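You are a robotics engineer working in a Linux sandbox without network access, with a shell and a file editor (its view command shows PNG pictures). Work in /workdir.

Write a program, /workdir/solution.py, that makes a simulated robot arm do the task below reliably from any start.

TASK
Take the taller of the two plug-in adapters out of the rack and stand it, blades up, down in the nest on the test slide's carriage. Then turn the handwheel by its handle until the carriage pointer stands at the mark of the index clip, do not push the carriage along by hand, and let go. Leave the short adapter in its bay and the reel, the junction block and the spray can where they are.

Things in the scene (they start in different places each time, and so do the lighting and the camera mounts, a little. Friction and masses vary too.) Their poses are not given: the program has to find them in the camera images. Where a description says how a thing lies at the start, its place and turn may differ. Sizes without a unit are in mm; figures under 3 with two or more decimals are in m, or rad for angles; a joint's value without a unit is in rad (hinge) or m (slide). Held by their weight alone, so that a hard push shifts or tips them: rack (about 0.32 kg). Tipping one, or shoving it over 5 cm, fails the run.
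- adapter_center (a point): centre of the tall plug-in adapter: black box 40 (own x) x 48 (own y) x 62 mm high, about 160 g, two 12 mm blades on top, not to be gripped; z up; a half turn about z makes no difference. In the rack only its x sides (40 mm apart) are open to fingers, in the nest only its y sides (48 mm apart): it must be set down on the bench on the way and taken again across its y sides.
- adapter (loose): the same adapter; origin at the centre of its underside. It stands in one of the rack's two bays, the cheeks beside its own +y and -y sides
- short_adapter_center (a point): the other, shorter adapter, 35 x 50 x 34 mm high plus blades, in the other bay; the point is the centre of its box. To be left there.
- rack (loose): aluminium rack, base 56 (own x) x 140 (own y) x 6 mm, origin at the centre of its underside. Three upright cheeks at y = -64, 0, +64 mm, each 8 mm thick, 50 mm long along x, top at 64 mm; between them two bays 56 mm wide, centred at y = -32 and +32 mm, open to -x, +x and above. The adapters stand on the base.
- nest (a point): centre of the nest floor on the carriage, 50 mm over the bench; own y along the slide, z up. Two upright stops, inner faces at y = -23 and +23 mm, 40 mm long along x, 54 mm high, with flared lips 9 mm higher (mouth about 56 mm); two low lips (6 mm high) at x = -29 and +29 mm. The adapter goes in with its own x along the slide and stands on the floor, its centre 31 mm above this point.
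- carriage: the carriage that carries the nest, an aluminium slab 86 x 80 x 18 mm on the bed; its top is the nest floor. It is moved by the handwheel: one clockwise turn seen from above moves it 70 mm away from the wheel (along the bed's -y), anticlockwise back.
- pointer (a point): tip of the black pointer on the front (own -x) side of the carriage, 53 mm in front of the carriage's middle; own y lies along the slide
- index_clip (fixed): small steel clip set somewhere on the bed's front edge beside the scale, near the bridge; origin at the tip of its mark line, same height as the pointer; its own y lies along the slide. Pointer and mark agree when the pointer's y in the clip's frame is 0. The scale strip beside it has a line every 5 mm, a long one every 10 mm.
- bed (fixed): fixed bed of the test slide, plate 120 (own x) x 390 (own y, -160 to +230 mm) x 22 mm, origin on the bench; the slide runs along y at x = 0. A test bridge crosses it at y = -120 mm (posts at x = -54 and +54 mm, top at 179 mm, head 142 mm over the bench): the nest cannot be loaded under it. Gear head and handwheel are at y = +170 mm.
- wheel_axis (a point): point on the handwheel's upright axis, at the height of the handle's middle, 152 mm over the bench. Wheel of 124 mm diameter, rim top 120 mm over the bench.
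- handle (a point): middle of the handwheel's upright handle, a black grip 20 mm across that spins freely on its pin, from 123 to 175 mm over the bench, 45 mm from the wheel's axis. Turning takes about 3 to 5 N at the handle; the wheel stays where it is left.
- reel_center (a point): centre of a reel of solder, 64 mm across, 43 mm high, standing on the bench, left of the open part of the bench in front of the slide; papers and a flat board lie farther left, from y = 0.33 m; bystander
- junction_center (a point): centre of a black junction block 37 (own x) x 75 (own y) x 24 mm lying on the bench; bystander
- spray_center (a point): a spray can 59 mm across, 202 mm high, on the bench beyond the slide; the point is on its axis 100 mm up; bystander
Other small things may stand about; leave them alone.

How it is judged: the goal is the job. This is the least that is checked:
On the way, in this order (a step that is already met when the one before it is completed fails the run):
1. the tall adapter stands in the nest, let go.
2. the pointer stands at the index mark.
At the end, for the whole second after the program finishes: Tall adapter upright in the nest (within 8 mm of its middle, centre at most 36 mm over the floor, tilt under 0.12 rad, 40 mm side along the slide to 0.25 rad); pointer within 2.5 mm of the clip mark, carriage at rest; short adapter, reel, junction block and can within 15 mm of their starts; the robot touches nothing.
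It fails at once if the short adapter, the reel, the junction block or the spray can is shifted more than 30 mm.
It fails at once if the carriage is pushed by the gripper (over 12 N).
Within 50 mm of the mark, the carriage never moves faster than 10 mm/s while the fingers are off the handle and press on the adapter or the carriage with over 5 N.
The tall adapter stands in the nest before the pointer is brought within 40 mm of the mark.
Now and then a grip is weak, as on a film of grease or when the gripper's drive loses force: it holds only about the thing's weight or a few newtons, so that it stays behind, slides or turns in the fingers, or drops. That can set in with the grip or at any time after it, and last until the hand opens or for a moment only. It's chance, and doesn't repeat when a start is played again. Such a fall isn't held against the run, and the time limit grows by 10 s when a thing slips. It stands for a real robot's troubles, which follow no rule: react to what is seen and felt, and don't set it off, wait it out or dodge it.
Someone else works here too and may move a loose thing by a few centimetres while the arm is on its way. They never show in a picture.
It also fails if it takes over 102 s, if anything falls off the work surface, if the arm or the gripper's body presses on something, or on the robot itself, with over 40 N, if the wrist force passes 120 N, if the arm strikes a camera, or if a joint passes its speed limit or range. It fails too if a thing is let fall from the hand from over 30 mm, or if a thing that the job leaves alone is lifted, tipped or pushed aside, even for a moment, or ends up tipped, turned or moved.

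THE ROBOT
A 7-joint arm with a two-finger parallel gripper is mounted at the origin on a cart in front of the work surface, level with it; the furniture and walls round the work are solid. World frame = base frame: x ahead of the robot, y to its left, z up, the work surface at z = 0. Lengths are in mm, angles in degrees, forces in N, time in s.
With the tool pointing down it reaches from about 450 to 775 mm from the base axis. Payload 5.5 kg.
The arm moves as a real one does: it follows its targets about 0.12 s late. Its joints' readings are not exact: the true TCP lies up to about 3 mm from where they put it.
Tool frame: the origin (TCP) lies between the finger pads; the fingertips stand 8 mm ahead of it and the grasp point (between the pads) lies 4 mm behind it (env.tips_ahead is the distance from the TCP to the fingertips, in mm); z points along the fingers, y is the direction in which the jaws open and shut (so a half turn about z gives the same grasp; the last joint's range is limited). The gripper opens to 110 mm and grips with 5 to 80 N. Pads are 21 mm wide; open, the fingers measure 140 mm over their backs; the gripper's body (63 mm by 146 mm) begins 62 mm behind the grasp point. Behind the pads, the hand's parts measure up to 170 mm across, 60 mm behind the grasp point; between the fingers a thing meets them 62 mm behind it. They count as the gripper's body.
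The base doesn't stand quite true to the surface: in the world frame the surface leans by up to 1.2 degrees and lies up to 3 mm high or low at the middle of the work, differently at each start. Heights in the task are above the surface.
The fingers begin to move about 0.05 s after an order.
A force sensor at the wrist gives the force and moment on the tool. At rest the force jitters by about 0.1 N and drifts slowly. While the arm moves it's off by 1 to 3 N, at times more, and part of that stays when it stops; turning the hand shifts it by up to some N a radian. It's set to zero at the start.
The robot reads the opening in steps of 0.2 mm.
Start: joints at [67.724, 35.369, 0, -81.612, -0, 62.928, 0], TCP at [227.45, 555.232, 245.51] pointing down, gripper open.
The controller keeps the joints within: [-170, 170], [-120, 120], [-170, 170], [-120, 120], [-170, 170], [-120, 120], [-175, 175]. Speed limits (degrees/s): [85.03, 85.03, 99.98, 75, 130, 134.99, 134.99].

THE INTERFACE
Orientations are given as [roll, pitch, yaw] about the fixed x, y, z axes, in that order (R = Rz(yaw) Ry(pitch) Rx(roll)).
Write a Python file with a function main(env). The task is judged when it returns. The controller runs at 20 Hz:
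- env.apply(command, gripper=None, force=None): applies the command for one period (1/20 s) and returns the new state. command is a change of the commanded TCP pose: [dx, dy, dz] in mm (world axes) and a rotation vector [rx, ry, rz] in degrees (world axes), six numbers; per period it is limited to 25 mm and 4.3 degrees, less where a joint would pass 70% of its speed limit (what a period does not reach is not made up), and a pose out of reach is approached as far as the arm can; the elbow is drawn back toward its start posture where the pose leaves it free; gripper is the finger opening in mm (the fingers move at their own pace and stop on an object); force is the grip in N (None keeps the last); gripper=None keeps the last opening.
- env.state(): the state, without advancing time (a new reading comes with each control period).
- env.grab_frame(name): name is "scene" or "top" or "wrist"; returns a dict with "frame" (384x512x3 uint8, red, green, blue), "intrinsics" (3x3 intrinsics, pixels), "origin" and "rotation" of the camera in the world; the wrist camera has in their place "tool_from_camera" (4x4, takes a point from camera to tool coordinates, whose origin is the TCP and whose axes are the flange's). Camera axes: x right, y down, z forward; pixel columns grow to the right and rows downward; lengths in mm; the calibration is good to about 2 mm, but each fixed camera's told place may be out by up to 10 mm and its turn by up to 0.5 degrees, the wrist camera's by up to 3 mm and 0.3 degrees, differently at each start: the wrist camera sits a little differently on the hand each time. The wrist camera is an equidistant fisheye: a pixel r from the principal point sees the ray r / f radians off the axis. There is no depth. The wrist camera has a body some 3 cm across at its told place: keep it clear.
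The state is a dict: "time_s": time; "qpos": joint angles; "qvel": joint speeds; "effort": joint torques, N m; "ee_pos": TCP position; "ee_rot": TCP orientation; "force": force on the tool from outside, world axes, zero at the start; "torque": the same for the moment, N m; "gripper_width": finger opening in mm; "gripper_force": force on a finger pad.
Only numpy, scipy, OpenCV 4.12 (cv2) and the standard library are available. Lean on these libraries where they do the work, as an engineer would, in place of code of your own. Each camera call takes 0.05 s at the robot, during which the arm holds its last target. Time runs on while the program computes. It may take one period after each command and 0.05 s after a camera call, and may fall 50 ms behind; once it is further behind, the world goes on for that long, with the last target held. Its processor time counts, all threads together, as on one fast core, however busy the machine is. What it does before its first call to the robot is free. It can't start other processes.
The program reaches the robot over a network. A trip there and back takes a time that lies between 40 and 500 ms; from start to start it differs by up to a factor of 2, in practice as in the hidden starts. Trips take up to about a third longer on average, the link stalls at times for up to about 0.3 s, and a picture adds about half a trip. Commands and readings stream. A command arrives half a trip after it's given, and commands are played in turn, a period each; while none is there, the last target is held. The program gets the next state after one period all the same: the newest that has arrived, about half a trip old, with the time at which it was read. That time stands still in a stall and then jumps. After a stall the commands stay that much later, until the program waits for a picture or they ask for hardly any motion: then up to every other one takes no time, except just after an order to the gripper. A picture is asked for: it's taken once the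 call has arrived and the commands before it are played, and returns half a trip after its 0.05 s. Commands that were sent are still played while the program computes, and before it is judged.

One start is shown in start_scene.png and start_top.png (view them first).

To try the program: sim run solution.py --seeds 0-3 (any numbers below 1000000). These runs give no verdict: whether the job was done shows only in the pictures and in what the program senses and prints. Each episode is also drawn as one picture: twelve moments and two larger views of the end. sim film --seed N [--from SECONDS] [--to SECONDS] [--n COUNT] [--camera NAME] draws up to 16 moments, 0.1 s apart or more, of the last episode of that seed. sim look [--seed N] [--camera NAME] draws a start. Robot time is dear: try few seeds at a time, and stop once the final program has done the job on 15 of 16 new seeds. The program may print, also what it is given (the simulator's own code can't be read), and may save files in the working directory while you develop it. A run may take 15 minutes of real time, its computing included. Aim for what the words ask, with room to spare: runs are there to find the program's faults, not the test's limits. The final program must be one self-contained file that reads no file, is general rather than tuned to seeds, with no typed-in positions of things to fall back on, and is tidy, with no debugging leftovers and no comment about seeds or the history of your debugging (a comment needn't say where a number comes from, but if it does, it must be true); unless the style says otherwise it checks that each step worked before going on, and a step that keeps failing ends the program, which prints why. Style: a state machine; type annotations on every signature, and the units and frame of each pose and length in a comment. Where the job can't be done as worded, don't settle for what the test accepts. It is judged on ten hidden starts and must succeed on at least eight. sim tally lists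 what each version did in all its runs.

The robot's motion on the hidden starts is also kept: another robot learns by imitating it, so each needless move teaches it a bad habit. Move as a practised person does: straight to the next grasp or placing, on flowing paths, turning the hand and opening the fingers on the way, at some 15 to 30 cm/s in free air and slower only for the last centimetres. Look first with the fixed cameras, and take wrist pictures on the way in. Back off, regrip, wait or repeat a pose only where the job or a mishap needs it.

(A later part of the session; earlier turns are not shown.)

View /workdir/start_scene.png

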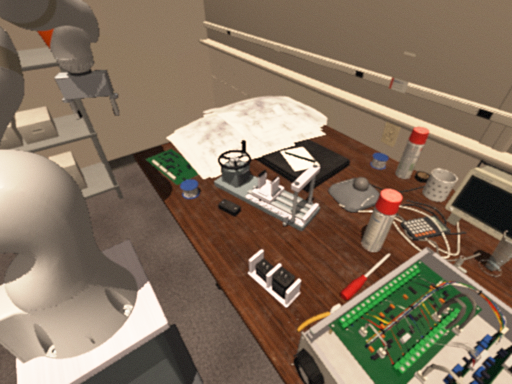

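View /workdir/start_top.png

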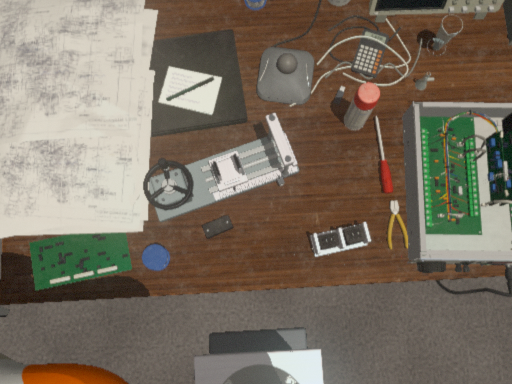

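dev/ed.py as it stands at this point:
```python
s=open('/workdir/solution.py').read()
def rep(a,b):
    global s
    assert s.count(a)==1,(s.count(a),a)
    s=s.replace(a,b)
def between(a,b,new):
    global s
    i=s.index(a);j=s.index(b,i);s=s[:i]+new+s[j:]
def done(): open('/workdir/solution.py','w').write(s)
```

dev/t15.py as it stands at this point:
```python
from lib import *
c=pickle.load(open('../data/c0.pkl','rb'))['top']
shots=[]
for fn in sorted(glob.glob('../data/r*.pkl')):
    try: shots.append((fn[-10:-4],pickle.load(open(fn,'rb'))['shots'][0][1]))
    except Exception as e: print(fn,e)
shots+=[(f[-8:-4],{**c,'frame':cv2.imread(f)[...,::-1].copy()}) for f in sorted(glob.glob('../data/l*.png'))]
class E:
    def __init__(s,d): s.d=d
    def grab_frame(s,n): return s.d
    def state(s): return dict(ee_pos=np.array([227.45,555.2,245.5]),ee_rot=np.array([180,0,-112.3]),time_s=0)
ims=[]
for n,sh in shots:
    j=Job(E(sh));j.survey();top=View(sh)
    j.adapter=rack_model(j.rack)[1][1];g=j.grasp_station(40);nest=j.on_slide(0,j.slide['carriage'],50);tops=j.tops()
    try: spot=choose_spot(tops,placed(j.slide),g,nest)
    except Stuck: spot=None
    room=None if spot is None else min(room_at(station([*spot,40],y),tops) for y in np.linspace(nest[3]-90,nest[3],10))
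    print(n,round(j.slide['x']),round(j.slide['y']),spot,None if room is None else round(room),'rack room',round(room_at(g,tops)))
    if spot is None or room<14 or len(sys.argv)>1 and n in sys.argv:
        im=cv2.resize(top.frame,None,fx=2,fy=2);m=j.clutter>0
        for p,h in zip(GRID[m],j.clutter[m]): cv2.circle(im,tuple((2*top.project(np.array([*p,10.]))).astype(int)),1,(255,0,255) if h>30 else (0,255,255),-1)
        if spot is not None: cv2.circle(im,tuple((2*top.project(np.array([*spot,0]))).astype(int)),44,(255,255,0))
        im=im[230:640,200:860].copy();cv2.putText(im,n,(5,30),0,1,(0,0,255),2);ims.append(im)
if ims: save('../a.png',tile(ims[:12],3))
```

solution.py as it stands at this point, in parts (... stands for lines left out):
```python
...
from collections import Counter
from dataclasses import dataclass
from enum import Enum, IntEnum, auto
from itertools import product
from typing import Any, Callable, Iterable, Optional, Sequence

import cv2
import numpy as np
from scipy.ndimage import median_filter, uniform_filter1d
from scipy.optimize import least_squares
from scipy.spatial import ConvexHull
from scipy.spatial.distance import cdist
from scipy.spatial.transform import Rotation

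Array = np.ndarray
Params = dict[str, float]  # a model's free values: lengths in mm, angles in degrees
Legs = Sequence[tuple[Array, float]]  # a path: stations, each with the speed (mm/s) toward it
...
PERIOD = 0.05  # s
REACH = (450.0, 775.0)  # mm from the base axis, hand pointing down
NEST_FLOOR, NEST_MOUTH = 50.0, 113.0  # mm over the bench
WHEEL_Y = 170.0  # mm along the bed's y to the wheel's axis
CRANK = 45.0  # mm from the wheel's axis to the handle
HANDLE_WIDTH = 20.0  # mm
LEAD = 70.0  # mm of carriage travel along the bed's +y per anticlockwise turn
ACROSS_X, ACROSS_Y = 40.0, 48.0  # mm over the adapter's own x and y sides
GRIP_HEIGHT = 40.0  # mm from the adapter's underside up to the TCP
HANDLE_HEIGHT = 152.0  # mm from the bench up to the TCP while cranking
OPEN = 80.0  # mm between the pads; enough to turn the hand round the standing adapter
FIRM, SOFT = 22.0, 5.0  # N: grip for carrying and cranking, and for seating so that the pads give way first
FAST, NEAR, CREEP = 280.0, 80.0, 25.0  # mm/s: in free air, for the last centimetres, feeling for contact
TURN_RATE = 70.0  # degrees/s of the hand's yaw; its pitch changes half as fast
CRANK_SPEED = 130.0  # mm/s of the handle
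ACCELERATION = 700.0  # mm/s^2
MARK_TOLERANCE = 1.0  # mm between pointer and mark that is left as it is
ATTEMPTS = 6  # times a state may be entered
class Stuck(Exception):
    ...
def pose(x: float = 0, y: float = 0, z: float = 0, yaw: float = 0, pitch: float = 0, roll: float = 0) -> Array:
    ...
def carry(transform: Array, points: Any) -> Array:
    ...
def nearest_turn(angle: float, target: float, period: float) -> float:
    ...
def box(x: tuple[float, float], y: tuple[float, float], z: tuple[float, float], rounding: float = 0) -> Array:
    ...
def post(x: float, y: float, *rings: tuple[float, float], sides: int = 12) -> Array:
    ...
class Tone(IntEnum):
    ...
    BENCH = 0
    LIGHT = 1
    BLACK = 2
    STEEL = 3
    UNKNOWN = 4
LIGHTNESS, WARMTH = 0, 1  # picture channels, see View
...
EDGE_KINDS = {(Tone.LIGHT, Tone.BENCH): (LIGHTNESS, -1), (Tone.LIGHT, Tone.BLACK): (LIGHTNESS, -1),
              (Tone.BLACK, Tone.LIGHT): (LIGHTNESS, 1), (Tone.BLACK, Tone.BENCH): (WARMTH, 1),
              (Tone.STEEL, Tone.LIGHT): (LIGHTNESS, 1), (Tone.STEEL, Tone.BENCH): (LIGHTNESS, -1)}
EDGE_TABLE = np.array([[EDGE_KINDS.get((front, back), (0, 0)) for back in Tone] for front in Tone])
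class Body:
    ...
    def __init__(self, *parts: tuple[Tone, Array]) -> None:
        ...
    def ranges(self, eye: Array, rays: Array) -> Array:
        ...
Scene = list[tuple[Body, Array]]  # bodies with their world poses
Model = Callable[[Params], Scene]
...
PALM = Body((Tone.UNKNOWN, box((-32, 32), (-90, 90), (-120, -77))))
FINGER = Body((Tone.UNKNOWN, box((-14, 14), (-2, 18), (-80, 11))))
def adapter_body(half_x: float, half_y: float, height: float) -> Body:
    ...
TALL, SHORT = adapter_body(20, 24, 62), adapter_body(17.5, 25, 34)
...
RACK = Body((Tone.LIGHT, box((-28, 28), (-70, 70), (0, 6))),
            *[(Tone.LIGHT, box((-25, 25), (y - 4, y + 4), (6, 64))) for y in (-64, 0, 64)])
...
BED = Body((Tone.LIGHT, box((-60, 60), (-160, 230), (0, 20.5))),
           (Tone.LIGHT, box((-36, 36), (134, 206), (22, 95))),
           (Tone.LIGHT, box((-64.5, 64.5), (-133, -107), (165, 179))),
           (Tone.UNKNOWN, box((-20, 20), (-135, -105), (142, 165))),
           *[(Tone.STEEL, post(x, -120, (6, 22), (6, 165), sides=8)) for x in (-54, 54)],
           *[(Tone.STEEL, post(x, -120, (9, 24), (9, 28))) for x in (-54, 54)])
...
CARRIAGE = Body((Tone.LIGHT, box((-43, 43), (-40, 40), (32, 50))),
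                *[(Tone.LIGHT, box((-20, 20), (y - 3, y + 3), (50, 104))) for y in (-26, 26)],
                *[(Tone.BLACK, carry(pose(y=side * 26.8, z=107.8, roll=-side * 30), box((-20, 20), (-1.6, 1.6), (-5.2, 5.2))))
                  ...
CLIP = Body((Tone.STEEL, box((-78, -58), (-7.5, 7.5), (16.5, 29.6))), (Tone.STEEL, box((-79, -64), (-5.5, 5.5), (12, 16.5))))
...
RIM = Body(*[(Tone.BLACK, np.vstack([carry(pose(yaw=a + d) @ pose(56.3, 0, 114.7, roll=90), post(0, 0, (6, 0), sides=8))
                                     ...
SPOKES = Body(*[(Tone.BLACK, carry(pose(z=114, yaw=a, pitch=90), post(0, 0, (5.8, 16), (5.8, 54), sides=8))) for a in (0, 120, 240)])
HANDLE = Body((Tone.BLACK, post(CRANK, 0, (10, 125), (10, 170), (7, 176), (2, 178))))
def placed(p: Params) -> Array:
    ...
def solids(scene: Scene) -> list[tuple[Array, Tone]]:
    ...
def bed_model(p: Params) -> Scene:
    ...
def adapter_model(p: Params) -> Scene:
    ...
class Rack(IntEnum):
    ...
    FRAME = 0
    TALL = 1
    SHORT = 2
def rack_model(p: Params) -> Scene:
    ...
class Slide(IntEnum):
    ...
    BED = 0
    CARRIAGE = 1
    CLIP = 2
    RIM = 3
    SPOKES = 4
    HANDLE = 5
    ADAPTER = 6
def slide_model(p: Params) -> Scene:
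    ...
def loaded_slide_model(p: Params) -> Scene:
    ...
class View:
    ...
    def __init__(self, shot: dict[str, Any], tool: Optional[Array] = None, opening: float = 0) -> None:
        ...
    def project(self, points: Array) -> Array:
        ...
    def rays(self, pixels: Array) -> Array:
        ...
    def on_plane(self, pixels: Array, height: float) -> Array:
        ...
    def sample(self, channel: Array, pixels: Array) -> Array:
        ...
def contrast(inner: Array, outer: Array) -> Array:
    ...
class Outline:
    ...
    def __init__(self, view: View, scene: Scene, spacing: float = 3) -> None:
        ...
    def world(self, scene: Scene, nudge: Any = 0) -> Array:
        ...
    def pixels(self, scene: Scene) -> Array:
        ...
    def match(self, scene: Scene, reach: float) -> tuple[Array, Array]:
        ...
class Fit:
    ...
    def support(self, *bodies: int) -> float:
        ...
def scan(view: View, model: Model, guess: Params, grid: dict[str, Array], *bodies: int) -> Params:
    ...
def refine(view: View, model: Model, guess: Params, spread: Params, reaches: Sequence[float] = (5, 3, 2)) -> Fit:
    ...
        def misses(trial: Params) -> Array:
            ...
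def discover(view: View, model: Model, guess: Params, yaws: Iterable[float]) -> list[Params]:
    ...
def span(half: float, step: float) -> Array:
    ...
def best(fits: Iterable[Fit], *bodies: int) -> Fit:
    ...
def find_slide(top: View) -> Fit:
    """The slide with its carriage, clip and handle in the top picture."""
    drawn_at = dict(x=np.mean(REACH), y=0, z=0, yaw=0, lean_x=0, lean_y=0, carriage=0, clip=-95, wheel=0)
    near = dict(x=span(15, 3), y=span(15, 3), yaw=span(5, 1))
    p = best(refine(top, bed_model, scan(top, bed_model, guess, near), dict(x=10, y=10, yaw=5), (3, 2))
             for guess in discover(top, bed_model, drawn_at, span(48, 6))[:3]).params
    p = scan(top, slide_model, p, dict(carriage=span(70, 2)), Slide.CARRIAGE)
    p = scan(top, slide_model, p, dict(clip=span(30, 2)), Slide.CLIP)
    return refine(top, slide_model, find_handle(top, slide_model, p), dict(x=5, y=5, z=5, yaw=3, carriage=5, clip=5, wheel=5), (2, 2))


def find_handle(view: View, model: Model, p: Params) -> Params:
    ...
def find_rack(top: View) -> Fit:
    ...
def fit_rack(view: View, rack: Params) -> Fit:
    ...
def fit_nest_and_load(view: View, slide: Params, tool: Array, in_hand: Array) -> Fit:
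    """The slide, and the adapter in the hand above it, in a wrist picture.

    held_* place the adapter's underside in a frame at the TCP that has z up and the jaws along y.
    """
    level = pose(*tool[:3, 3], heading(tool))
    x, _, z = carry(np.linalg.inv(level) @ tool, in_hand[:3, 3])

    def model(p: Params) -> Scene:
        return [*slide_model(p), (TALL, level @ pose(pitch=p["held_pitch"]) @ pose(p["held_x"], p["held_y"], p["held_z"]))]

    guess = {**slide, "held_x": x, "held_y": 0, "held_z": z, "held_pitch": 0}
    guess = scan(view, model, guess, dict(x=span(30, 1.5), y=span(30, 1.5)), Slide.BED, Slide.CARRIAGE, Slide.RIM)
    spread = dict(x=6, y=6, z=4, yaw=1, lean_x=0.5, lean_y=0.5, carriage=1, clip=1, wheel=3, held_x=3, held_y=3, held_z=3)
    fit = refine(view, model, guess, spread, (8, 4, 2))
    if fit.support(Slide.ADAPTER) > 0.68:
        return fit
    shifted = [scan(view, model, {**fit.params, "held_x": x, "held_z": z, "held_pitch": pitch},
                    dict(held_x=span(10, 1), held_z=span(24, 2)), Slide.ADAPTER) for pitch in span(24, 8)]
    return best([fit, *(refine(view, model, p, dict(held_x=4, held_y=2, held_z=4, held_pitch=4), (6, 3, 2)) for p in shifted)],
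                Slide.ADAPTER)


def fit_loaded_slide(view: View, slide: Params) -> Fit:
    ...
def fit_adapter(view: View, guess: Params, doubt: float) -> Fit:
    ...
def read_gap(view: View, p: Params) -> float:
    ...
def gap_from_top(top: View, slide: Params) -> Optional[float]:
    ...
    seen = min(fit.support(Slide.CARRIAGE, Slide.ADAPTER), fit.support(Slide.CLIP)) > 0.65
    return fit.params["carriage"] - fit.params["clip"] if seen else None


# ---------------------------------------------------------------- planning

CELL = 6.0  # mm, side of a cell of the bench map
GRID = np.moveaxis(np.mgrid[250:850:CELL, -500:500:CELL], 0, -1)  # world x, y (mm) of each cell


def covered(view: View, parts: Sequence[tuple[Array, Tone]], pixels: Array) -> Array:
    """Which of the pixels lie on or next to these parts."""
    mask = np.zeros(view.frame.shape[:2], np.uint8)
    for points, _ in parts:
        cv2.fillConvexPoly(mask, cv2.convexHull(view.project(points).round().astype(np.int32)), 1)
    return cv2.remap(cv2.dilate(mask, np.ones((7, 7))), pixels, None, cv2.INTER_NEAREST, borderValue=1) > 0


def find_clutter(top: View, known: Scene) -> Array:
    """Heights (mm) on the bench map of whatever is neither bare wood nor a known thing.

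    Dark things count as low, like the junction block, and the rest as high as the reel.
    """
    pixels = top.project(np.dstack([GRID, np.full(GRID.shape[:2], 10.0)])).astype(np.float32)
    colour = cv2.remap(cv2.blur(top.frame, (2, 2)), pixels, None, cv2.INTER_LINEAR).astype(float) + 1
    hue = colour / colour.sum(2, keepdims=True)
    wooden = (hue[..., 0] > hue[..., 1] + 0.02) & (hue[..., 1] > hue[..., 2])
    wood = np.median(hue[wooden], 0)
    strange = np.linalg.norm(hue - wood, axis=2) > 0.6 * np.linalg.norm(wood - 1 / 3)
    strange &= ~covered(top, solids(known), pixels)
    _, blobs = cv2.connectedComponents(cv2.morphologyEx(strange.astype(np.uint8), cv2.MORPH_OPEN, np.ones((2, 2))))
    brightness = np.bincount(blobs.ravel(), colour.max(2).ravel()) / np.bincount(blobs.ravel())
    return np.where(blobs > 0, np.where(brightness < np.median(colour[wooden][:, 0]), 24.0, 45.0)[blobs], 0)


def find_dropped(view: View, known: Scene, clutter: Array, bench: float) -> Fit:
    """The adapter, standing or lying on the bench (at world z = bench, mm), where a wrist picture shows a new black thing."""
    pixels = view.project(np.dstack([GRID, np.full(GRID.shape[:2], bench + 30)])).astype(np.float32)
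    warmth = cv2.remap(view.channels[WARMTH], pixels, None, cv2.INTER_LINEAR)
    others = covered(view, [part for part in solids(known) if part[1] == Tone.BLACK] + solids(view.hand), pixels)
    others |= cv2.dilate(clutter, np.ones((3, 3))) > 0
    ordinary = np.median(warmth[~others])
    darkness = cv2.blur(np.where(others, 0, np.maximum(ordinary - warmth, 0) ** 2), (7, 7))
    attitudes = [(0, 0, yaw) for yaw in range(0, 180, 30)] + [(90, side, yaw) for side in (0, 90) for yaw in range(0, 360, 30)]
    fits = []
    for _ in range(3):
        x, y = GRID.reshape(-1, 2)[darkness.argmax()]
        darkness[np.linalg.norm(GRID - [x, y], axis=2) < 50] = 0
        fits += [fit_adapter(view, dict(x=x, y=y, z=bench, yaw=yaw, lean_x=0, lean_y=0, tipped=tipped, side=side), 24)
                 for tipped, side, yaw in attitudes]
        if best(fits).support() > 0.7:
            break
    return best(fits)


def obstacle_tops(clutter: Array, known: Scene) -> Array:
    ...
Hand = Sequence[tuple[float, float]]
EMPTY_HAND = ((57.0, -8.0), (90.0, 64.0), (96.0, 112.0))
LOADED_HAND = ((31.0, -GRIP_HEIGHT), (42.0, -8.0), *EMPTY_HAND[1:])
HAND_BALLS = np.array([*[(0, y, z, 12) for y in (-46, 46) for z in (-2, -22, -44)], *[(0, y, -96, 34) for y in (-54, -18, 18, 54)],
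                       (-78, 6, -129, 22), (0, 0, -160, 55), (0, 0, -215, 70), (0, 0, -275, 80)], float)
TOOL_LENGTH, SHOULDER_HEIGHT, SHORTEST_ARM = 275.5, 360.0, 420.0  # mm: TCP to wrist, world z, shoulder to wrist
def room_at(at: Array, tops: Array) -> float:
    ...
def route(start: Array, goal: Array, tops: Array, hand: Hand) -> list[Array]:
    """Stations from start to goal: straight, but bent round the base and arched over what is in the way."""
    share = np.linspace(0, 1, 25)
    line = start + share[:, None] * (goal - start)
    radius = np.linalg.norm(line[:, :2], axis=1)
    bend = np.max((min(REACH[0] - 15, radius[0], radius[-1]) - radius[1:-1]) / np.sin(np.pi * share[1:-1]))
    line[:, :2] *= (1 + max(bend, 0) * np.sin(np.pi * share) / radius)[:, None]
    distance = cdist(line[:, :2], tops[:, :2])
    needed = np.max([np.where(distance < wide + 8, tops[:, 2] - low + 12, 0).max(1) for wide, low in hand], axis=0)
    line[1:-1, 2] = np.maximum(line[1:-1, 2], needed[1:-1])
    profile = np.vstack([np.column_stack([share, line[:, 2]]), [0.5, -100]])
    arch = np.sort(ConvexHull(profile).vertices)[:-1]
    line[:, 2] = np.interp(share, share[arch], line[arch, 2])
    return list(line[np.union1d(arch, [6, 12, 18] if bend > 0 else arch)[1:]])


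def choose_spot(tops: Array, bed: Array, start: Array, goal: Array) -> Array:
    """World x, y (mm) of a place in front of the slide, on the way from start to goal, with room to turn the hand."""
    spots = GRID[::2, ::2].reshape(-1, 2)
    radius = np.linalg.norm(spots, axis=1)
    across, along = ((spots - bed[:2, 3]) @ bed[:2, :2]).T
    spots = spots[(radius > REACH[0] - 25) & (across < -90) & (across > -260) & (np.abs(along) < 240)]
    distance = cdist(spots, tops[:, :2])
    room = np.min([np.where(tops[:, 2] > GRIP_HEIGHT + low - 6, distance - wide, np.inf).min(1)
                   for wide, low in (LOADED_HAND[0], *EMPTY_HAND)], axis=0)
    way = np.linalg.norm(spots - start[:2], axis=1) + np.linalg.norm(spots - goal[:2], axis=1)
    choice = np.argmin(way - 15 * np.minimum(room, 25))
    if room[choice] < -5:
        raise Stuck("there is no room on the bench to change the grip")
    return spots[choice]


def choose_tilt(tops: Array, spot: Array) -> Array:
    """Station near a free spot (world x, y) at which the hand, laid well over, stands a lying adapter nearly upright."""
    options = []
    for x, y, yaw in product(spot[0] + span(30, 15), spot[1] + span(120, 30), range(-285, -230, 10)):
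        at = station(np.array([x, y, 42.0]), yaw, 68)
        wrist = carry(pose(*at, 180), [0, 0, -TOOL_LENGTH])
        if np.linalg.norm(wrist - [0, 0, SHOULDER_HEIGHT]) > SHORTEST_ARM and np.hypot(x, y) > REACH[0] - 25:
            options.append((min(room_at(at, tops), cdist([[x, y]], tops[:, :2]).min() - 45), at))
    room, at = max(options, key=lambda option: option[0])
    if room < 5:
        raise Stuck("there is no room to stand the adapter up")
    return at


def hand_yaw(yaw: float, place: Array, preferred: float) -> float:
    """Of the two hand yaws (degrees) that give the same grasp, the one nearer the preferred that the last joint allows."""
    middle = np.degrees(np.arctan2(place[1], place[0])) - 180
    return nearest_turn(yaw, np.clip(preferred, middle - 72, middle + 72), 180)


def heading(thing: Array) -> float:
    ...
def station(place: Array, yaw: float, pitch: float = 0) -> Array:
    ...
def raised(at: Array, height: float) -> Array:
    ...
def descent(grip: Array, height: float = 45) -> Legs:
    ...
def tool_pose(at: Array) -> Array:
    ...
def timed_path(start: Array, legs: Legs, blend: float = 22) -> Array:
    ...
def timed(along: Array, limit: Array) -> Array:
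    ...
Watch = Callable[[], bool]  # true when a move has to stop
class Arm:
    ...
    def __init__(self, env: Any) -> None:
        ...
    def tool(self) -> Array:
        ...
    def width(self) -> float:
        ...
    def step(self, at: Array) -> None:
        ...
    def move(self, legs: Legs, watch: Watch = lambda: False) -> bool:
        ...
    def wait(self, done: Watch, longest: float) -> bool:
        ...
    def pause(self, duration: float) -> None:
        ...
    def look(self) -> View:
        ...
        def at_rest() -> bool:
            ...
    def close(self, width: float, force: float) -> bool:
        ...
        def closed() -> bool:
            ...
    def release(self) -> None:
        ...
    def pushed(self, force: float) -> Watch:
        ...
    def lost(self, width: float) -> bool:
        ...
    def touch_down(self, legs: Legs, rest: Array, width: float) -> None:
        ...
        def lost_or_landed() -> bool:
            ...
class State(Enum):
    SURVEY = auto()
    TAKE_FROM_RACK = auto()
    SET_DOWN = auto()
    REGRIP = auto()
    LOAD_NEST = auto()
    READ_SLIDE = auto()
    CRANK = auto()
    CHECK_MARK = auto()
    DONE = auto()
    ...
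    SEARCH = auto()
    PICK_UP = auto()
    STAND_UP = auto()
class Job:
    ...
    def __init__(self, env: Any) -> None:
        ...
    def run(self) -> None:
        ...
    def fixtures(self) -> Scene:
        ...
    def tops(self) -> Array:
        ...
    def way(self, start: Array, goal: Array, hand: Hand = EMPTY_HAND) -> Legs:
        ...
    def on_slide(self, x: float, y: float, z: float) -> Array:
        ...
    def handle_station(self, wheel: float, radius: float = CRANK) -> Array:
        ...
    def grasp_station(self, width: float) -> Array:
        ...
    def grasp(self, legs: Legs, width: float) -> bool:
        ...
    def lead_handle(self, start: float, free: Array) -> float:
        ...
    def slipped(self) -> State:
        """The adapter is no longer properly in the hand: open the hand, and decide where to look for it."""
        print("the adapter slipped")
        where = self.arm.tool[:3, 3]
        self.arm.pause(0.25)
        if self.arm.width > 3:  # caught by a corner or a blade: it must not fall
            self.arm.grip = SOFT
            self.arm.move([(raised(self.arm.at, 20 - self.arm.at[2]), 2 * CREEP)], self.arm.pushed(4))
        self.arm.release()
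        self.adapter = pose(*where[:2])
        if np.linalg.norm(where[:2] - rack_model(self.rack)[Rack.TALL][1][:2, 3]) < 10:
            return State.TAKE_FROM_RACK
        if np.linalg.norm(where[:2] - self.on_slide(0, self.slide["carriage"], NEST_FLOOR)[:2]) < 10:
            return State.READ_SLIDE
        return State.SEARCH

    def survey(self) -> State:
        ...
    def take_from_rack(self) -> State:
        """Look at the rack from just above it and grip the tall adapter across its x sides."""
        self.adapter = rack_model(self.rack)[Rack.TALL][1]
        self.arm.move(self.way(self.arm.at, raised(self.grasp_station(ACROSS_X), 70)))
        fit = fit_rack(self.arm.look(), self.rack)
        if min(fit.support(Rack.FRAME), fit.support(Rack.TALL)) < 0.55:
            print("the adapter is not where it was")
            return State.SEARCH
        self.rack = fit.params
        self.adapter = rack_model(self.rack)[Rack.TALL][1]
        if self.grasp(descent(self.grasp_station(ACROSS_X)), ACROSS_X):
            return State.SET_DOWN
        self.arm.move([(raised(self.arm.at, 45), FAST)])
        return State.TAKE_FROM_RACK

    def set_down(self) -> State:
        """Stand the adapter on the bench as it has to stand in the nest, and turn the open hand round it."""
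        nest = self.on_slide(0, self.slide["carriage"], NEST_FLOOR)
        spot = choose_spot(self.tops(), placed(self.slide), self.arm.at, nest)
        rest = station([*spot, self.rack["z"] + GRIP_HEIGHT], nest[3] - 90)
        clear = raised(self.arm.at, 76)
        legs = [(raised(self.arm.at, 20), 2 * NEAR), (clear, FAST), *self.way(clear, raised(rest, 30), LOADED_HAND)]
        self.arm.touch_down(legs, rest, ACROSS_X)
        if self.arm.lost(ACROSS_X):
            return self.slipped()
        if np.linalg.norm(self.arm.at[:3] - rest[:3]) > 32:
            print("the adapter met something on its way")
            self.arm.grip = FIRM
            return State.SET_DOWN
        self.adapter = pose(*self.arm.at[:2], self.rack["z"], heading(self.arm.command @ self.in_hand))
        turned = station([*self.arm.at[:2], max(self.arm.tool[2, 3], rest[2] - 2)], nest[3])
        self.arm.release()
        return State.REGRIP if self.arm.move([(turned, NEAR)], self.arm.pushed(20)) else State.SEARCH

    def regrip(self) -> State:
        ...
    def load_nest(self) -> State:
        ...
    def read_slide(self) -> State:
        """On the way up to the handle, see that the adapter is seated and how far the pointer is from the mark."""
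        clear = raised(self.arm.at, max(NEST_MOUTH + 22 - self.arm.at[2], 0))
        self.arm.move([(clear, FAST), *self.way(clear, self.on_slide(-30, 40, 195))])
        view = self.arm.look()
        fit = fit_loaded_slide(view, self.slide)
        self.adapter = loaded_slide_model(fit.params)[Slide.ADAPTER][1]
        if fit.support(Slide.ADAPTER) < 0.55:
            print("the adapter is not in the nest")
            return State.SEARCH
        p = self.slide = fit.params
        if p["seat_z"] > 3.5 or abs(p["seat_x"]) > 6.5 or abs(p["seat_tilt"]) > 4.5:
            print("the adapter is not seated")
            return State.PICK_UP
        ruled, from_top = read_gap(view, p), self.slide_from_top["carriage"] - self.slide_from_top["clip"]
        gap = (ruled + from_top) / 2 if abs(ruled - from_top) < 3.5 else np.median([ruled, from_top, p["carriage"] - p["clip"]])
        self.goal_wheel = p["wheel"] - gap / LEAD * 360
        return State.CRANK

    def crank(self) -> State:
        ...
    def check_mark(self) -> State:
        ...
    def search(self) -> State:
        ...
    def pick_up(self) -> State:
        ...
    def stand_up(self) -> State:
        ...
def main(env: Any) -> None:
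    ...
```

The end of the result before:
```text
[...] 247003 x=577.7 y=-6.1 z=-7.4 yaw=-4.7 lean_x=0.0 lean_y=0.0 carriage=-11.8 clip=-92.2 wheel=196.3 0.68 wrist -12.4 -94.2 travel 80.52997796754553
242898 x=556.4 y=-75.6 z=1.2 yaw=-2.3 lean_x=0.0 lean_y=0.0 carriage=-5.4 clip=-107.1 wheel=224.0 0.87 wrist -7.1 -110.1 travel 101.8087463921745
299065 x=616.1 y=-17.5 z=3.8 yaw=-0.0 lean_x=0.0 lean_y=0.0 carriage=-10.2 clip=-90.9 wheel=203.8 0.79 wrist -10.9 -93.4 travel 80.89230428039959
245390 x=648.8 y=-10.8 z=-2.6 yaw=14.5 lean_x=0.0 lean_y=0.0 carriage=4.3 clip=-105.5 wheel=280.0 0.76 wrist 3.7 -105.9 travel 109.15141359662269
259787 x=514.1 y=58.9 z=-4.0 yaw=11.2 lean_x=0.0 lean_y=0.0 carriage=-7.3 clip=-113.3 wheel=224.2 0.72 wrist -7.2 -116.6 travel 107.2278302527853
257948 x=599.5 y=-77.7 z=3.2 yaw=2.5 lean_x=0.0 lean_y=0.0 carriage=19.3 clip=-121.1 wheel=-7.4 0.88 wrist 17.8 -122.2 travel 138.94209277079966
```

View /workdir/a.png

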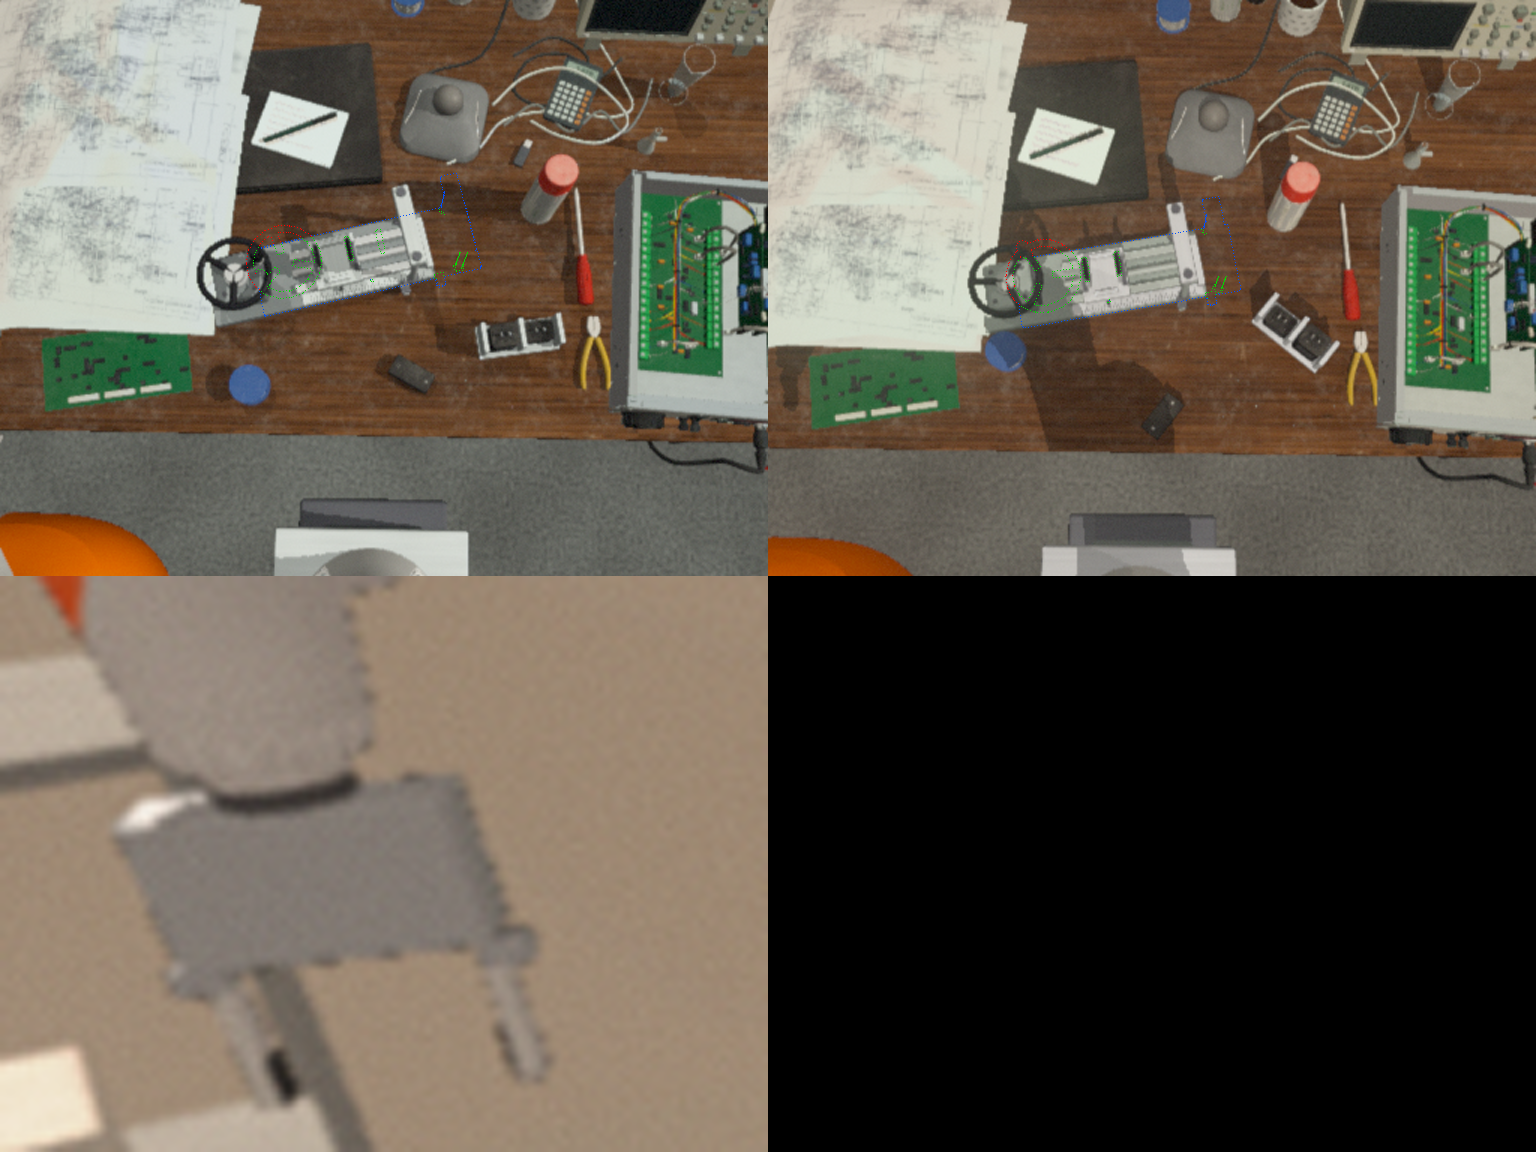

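```bash
cd /workdir/dev; python3 - <<'E'
from ed import *
between('''    drawn_at = dict(x=np.mean''','''    p = scan(top, slide_model, p, dict(carriage''','''    def shifted(p: Params) -> Params:
        x, y, _ = carry(placed(p), [p["across"], p["along"], 0])
        return {**p, "x": x, "y": y, "across": 0, "along": 0}

    drawn_at = dict(x=np.mean(REACH), y=0, z=0, yaw=0, lean_x=0, lean_y=0, carriage=0, clip=-95, wheel=0, across=0, along=0)
    near = dict(across=span(12, 4), along=span(100, 4), yaw=span(4, 2))
    guesses = [shifted(scan(top, lambda p: bed_model(shifted(p)), guess, near))
               for guess in discover(top, bed_model, drawn_at, span(48, 6))[:3]]
    p = best(refine(top, bed_model, guess, dict(x=10, y=10, yaw=5), (3, 2)) for guess in guesses).params
''')
between('''    Dark things count as low''','''def find_dropped''','''    Narrow things count as a little over the junction block's height, bulky ones as the reel's.
    """
    pixels = top.project(np.dstack([GRID, np.full(GRID.shape[:2], 12.0)])).astype(np.float32)
    colour = cv2.remap(cv2.GaussianBlur(top.frame, (3, 3), 0), pixels, None, cv2.INTER_LINEAR).astype(float) + 1
    hue = colour / colour.sum(2, keepdims=True)
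    wood = np.median(hue[(hue[..., 0] > hue[..., 1] + 0.02) & (hue[..., 1] > hue[..., 2])], 0)
    strange = np.linalg.norm(hue - wood, axis=2) > 0.55 * np.linalg.norm(wood - 1 / 3)
    strange = (strange & ~covered(top, solids(known), pixels)).astype(np.uint8)
    things, bulky = (cv2.morphologyEx(strange, cv2.MORPH_OPEN, cv2.getStructuringElement(cv2.MORPH_ELLIPSE, (cells, cells)))
                     for cells in (3, 9))
    return np.where(things & cv2.dilate(bulky, np.ones((5, 5))), BULKY, things * NARROW)


''')
rep('''# world x, y (mm) of each cell
''','''# world x, y (mm) of each cell
NARROW, BULKY = 28.0, 45.0  # mm, heights given to things that have no model
''')
between('def choose_spot','def choose_tilt','''def choose_spot(tops: Array, bed: Array, start: Array, goal: Array) -> Array:
    """World x, y (mm) of a place with room to turn the hand, near the way from start to goal."""
    across, along = ((tops[:, :2] - bed[:2, 3]) @ bed[:2, :2]).T
    may_be_tall = (tops[:, 2] == BULKY) & ((across > -60) | (along < -160)) & (tops[:, 0] > REACH[0] - 110)
    heights = np.where(may_be_tall, 250, tops[:, 2])
    spots = GRID[::2, ::2].reshape(-1, 2)
    spots = spots[np.abs(np.linalg.norm(spots, axis=1) - 545) < 150]
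    room = np.min([KDTree(tops[heights > GRIP_HEIGHT + low - 6, :2]).query(spots)[0] - wide for wide, low in EMPTY_HAND]
                  + [KDTree(tops[:, :2]).query(spots)[0] - LOADED_HAND[0][0]], axis=0)
    way = np.linalg.norm(spots - start[:2], axis=1) + np.linalg.norm(spots - goal[:2], axis=1)
    behind = (spots - bed[:2, 3]) @ bed[:2, 0] > -90
    cramped = np.maximum(REACH[0] - 25 - np.linalg.norm(spots, axis=1), 0)
    choice = np.argmin(way + 150 * behind + 8 * cramped + 12 * np.maximum(22 - room, 0) + 30 * np.maximum(10 - room, 0))
    if room[choice] < 0:
        raise Stuck("there is no room on the bench to change the grip")
    return spots[choice]


def sidestep(grip: Array, tops: Array) -> tuple[Array, float]:
    """Shift a grasp along its jaws just enough for the gripper's body to pass what stands beside it.

    The closing fingers then draw the thing over to the hand. Returns the station and the shift (mm).
    """
    level = pose(*grip[:4])
    beside = carry(np.linalg.inv(level), tops[tops[:, 2] > grip[2] + 56])[:, :2]
    shifts = np.array(sorted(span(24, 2), key=abs))
    room = np.array([(np.abs(beside - [0, shift]) - [31.5, 73]).max(1).min() for shift in shifts])
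    shift = shifts[np.minimum(room, 11).argmax()]
    return station(carry(level, [0, shift, 0]), grip[3]), abs(shift)


''')
rep("import ConvexHull","import ConvexHull, KDTree")
rep("distance < wide + 8,","distance < wide + 20,")
between('''        self.arm.move(self.way(self.arm.at, raised(self.grasp_station(ACROSS_X), 70)))''','''    def set_down''','''        grip, _ = sidestep(self.grasp_station(ACROSS_X), self.tops())
        self.arm.move(self.way(self.arm.at, raised(grip, OVER_RACK)))
        fit = fit_rack(self.arm.look(), self.rack)
        if min(fit.support(Rack.FRAME), fit.support(Rack.TALL)) < 0.55:
            print("the adapter is not where it was")
            return State.SEARCH
        error = np.array([fit.params[axis] - self.rack[axis] for axis in "xy"])
        if self.visits[State.TAKE_FROM_RACK] == 1 and np.linalg.norm(error) < 22:  # the top camera's own, not a moved rack
            self.slide = {**self.slide, "x": self.slide["x"] + error[0], "y": self.slide["y"] + error[1]}
            self.clutter = np.roll(self.clutter, (error / CELL).round().astype(int), (0, 1))
        self.rack = fit.params
        self.adapter = rack_model(self.rack)[Rack.TALL][1]
        grip, shift = sidestep(self.grasp_station(ACROSS_X), self.tops())
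        self.arm.opening = max(OPEN, ACROSS_X + 2 * shift + 16)
        if self.grasp(descent(grip, OVER_RACK - 12), ACROSS_X):
            return State.SET_DOWN
        self.arm.move([(raised(self.arm.at, grip[2] + OVER_RACK - self.arm.at[2]), FAST)])
        return State.TAKE_FROM_RACK

''')
rep("clear = raised(self.arm.at, 76)","clear = raised(self.arm.at, max(self.rack[\"z\"] + GRIP_HEIGHT + 6 + OVER_RACK - self.arm.at[2], 20))")
rep('''HANDLE_HEIGHT =''','''OVER_RACK = 86.0  # mm above the grasp in the rack: the adapter clears the cheeks, the gripper's body the bridge
HANDLE_HEIGHT =''')
rep('''        self.arm.pause(0.25)
        if self.arm.width > 3:  # caught by a corner or a blade: it must not fall
            self.arm.grip = SOFT
            self.arm.move([(raised(self.arm.at, 20 - self.arm.at[2]), 2 * CREEP)], self.arm.pushed(4))
''','''        if not self.arm.wait(lambda: self.arm.width < 3, 0.8):  # caught by a corner or a blade: it must not fall
            self.arm.grip = SOFT
            landed = self.arm.pushed(3)
            self.arm.move([(raised(self.arm.at, 20 - self.arm.at[2]), CREEP / 2)], lambda: landed() or self.arm.width < 3)
''')
rep("rack_model(self.rack)[Rack.TALL][1][:2, 3]) < 10:\n","rack_model(self.rack)[Rack.TALL][1][:2, 3]) < 26:\n            self.arm.move([(raised(self.arm.at, max(GRIP_HEIGHT + 6 + OVER_RACK - self.arm.at[2], 0)), FAST)])\n")
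rep("gap = (ruled + from_top) / 2 if abs(ruled - from_top) < 3.5 else","gap = 0.75 * ruled + 0.25 * from_top if abs(ruled - from_top) < 4 else")
rep("x=span(30, 1.5), y=span(30, 1.5)","x=span(36, 2), y=span(36, 2)")
done()
E
sed -i "s/'rack room',round(room_at(g,tops)))/'shift',sidestep(g,tops)[1],'sup',round(min(find_slide(top).support(b) for b in range(6)),2))/; s/room<14/room<13 or np.hypot(*spot)<420 or (spot-[j.slide['x'],j.slide['y']])@placed(j.slide)[:2,0]>-90/" t15.py; python3 t15.py | awk '{printf "%s | ", $0} NR%2==0{print ""}'
```

View /workdir/a.png

```text
231219 520 -1 [ 514. -260.] 20 shift 0.0 sup 0.67 | 242898 556 -76 [682. -92.] 17 shift 0.0 sup 0.65 | 
245390 649 -11 [502.  -8.] 21 shift 0.0 sup 0.75 | 247003 578 -6 [418. 112.] 24 shift 0.0 sup 0.68 | 
256860 645 49 [502.  64.] 27 shift 0.0 sup 0.55 | 257948 600 -78 [466. -80.] 22 shift 0.0 sup 0.73 | 
259596 610 -1 [ 514. -248.] 18 shift 0.0 sup 0.67 | 259787 514 59 [ 430. -200.] 22 shift 0.0 sup 0.7 | 
265152 585 72 [454. 124.] 22 shift 0.0 sup 0.65 | 267684 625 -35 [490. -32.] 22 shift 0.0 sup 0.63 | 
267693 640 29 [502.  -8.] 29 shift 0.0 sup 0.75 | 271284 615 70 [ 538. -260.] 27 shift 0.0 sup 0.51 | 
278275 594 85 [466. 136.] 15 shift 0.0 sup 0.78 | 285383 641 15 [502.   4.] 27 shift 0.0 sup 0.76 | 
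286039 606 79 [ 418. -116.] 23 shift 0.0 sup 0.74 | 291358 628 -1 [442. 124.] 27 shift 0.0 sup 0.72 | 
299065 616 -17 [ 430. -116.] 22 shift 0.0 sup 0.73 | 299705 580 43 [442.  76.] 27 shift 0.0 sup 0.78 | 
303453 601 -7 [478. -56.] 22 shift 0.0 sup 0.67 | l100 583 -14 [454. -32.] 15 shift 14.0 sup 0.46 | 
l101 640 78 [ 418. -128.] 21 shift 0.0 sup 0.79 | l102 660 67 [526.  52.] 22 shift 0.0 sup 0.59 | 
l103 653 35 [514.  52.] 19 shift 0.0 sup 0.7 | l104 546 59 [418.  88.] 18 shift 0.0 sup 0.68 | 
l105 679 23 [526. -20.] 37 shift 0.0 sup 0.74 | l106 590 31 [406. 160.] 28 shift 0.0 sup 0.67 | 
l107 548 40 [ 466. -212.] 19 shift 0.0 sup 0.82 | l108 639 54 [ 406. -164.] 34 shift 0.0 sup 0.75 | 
l109 597 -39 [ 406. -104.] 10 shift 8.0 sup 0.5 | l110 613 -17 [478. -32.] 23 shift 0.0 sup 0.83 | 
l111 647 -93 [ 478. -248.] 20 shift 0.0 sup 0.69 | l112 526 -1 [ 490. -260.] 22 shift 0.0 sup 0.56 | 
l113 615 91 [454. -92.] 21 shift 0.0 sup 0.52 | l114 655 -6 [ 550. -260.] 23 shift 0.0 sup 0.75 | 
l115 515 42 [ 466. -236.] 23 shift 0.0 sup 0.7 | l116 618 102 [478.  88.] 32 shift 0.0 sup 0.55 | 
l117 660 -41 [526.  -8.] 22 shift 0.0 sup 0.67 | l118 581 12 [ 514. -248.] 23 shift 0.0 sup 0.75 | 
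l119 628 7 [466. -44.] 30 shift 0.0 sup 0.71 | l120 546 57 [ 394. -212.] 11 shift 0.0 sup 0.59 | 
l121 683 -32 [550. -56.] 23 shift 0.0 sup 0.67 | l122 657 10 [526. -20.] 24 shift 22.0 sup 0.7 | 
l123 609 -92 [ 406. -260.] 14 shift 0.0 sup 0.78 | l124 530 66 [ 358. -236.] 29 shift 6.0 sup 0.71 | 
l125 660 14 [526.  16.] 22 shift 0.0 sup 0.62 | l126 668 -2 [ 430. -140.] 26 shift 2.0 sup 0.62 | 
l127 596 45 [ 538. -212.] 19 shift 0.0 sup 0.59 | l128 605 44 [466.  76.] 22 shift 0.0 sup 0.67 | 
l129 609 -16 [ 406. -176.] 24 shift 20.0 sup 0.78 | l130 679 13 [ 550. -164.] 21 shift 0.0 sup 0.7 | 
l131 645 -4 [454. -80.] 26 shift 0.0 sup 0.62 | l132 659 -18 [526.  40.] 25 shift 0.0 sup 0.72 | 
l133 640 54 [478. -92.] 16 shift 0.0 sup 0.65 | l134 644 -45 [ 490. -248.] 21 shift 0.0 sup 0.72 | 
l135 682 -77 [ 562. -116.] 14 shift 0.0 sup 0.69 | l136 676 -83 [514.  28.] 21 shift 0.0 sup 0.61 | 
l137 627 -75 [ 418. -248.] 32 shift 0.0 sup 0.75 | l138 614 -1 [478.  -8.] 19 shift 0.0 sup 0.67 | 
l139 546 80 [ 406. -152.] 21 shift 0.0 sup 0.73 | l140 643 49 [ 538. -200.] 22 shift 0.0 sup 0.63 | 
l141 613 55 [466. 124.] 25 shift 0.0 sup 0.63 | l142 617 62 [454. -44.] 37 shift 0.0 sup 0.76 | 
l143 595 87 [418. -56.] 23 shift 0.0 sup 0.58 | l144 612 10 [442. 124.] 30 shift 18.0 sup 0.67 | 
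l145 662 -67 [478.  64.] 23 shift 0.0 sup 0.73 | l146 605 4 [ 538. -260.] 20 shift 0.0 sup 0.67 | 
l147 661 25 [526.  28.] 15 shift 0.0 sup 0.67 | l148 677 49 [538.  28.] 22 shift 0.0 sup 0.58 | 
l149 554 90 [ 490. -224.] 20 shift 20.0 sup 0.71 | l150 639 68 [ 538. -176.] 18 shift 0.0 sup 0.74 | 
l151 579 -84 [442. -44.] 22 shift 0.0 sup 0.65 | l152 670 24 [538.  -8.] 22 shift 0.0 sup 0.77 | 
l153 610 10 [ 418. -116.] 22 shift 0.0 sup 0.72 | l154 571 56 [ 394. -272.] 15 shift 0.0 sup 0.71 | 
l155 574 -21 [ 478. -260.] 13 shift 0.0 sup 0.68 | l156 612 -104 [ 418. -224.] 20 shift 0.0 sup 0.76 | 
l157 585 98 [ 442. -128.] 23 shift 0.0 sup 0.74 | l158 574 59 [ 526. -200.] 20 shift 0.0 sup 0.62 | 
l159 563 -3 [ 454. -272.] 24 shift 0.0 sup 0.73 | l160 521 53 [ 382. -188.] 30 shift 0.0 sup 0.67 | 
l161 617 65 [ 406. -140.] 21 shift 0.0 sup 0.58 | l162 649 54 [514.  40.] 22 shift 0.0 sup 0.67 | 
l163 639 -17 [502. -56.] 28 shift 0.0 sup 0.71 | l164 628 -61 [466. -80.] 26 shift 0.0 sup 0.58 | 
l165 639 -42 [ 418. -176.] 16 shift 0.0 sup 0.68 | l166 588 -33 [ 406. -248.] 26 shift 24.0 sup 0.72 | 
l167 610 3 [ 490. -248.] 20 shift 0.0 sup 0.78 | l168 616 86 [478.  64.] 27 shift 0.0 sup 0.68 | 
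l169 632 24 [ 430. -164.] 22 shift 24.0 sup 0.67 | l170 631 44 [478. -68.] 22 shift 0.0 sup 0.78 | 
l171 612 61 [478. 112.] 24 shift 0.0 sup 0.63 | l172 569 82 [ 478. -176.] 27 shift 0.0 sup 0.75 | 
l173 637 -14 [478.  64.] 26 shift 0.0 sup 0.53 | l174 526 72 [ 406. -164.] 18 shift 0.0 sup 0.6 | 
l175 583 31 [454.  88.] 24 shift 0.0 sup 0.76 | l176 676 -49 [ 514. -152.] 32 shift 0.0 sup 0.69 | 
l177 675 58 [538.  28.] 23 shift 0.0 sup 0.29 | l178 612 -32 [ 406. -188.] 26 shift 0.0 sup 0.81 | 
l179 622 93 [430.  -8.] 20 shift 0.0 sup 0.75 | l180 615 -6 [442. -44.] 8 shift 0.0 sup 0.79 | 
l181 653 -46 [514. -80.] 21 shift 4.0 sup 0.67 | l182 642 15 [478. -20.] 37 shift 0.0 sup 0.67 | 
l183 567 38 [430. 160.] 29 shift 0.0 sup 0.77 | l184 594 79 [ 442. -128.] 24 shift 0.0 sup 0.72 | 
l185 652 -11 [526.  40.] 17 shift 18.0 sup 0.67 | l186 648 89 [478. -92.] 20 shift 0.0 sup 0.61 | 
l187 587 74 [454. 112.] 22 shift 24.0 sup 0.71 | l188 679 31 [550.   4.] 18 shift 0.0 sup 0.71 | 
l189 647 59 [502.  88.] 26 shift 8.0 sup 0.72 | l190 514 80 [ 454. -188.] 22 shift 0.0 sup 0.68 | 
l191 672 52 [ 538. -152.] 18 shift 0.0 sup 0.71 | l192 614 12 [478. 100.] 32 shift 0.0 sup 0.74 | 
l193 647 -25 [514. -32.] 21 shift 0.0 sup 0.38 | l194 640 -33 [514.   4.] 13 shift 0.0 sup 0.72 | 
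l195 583 -1 [454. -20.] 22 shift 0.0 sup 0.75 | l196 633 -74 [490. -68.] 26 shift 0.0 sup 0.66 | 
l197 573 -46 [430. -44.] 26 shift 0.0 sup 0.63 | l198 668 80 [538. 100.] 18 shift 12.0 sup 0.63 | 
l199 640 65 [514. 124.] 17 shift 18.0 sup 0.67 |
```

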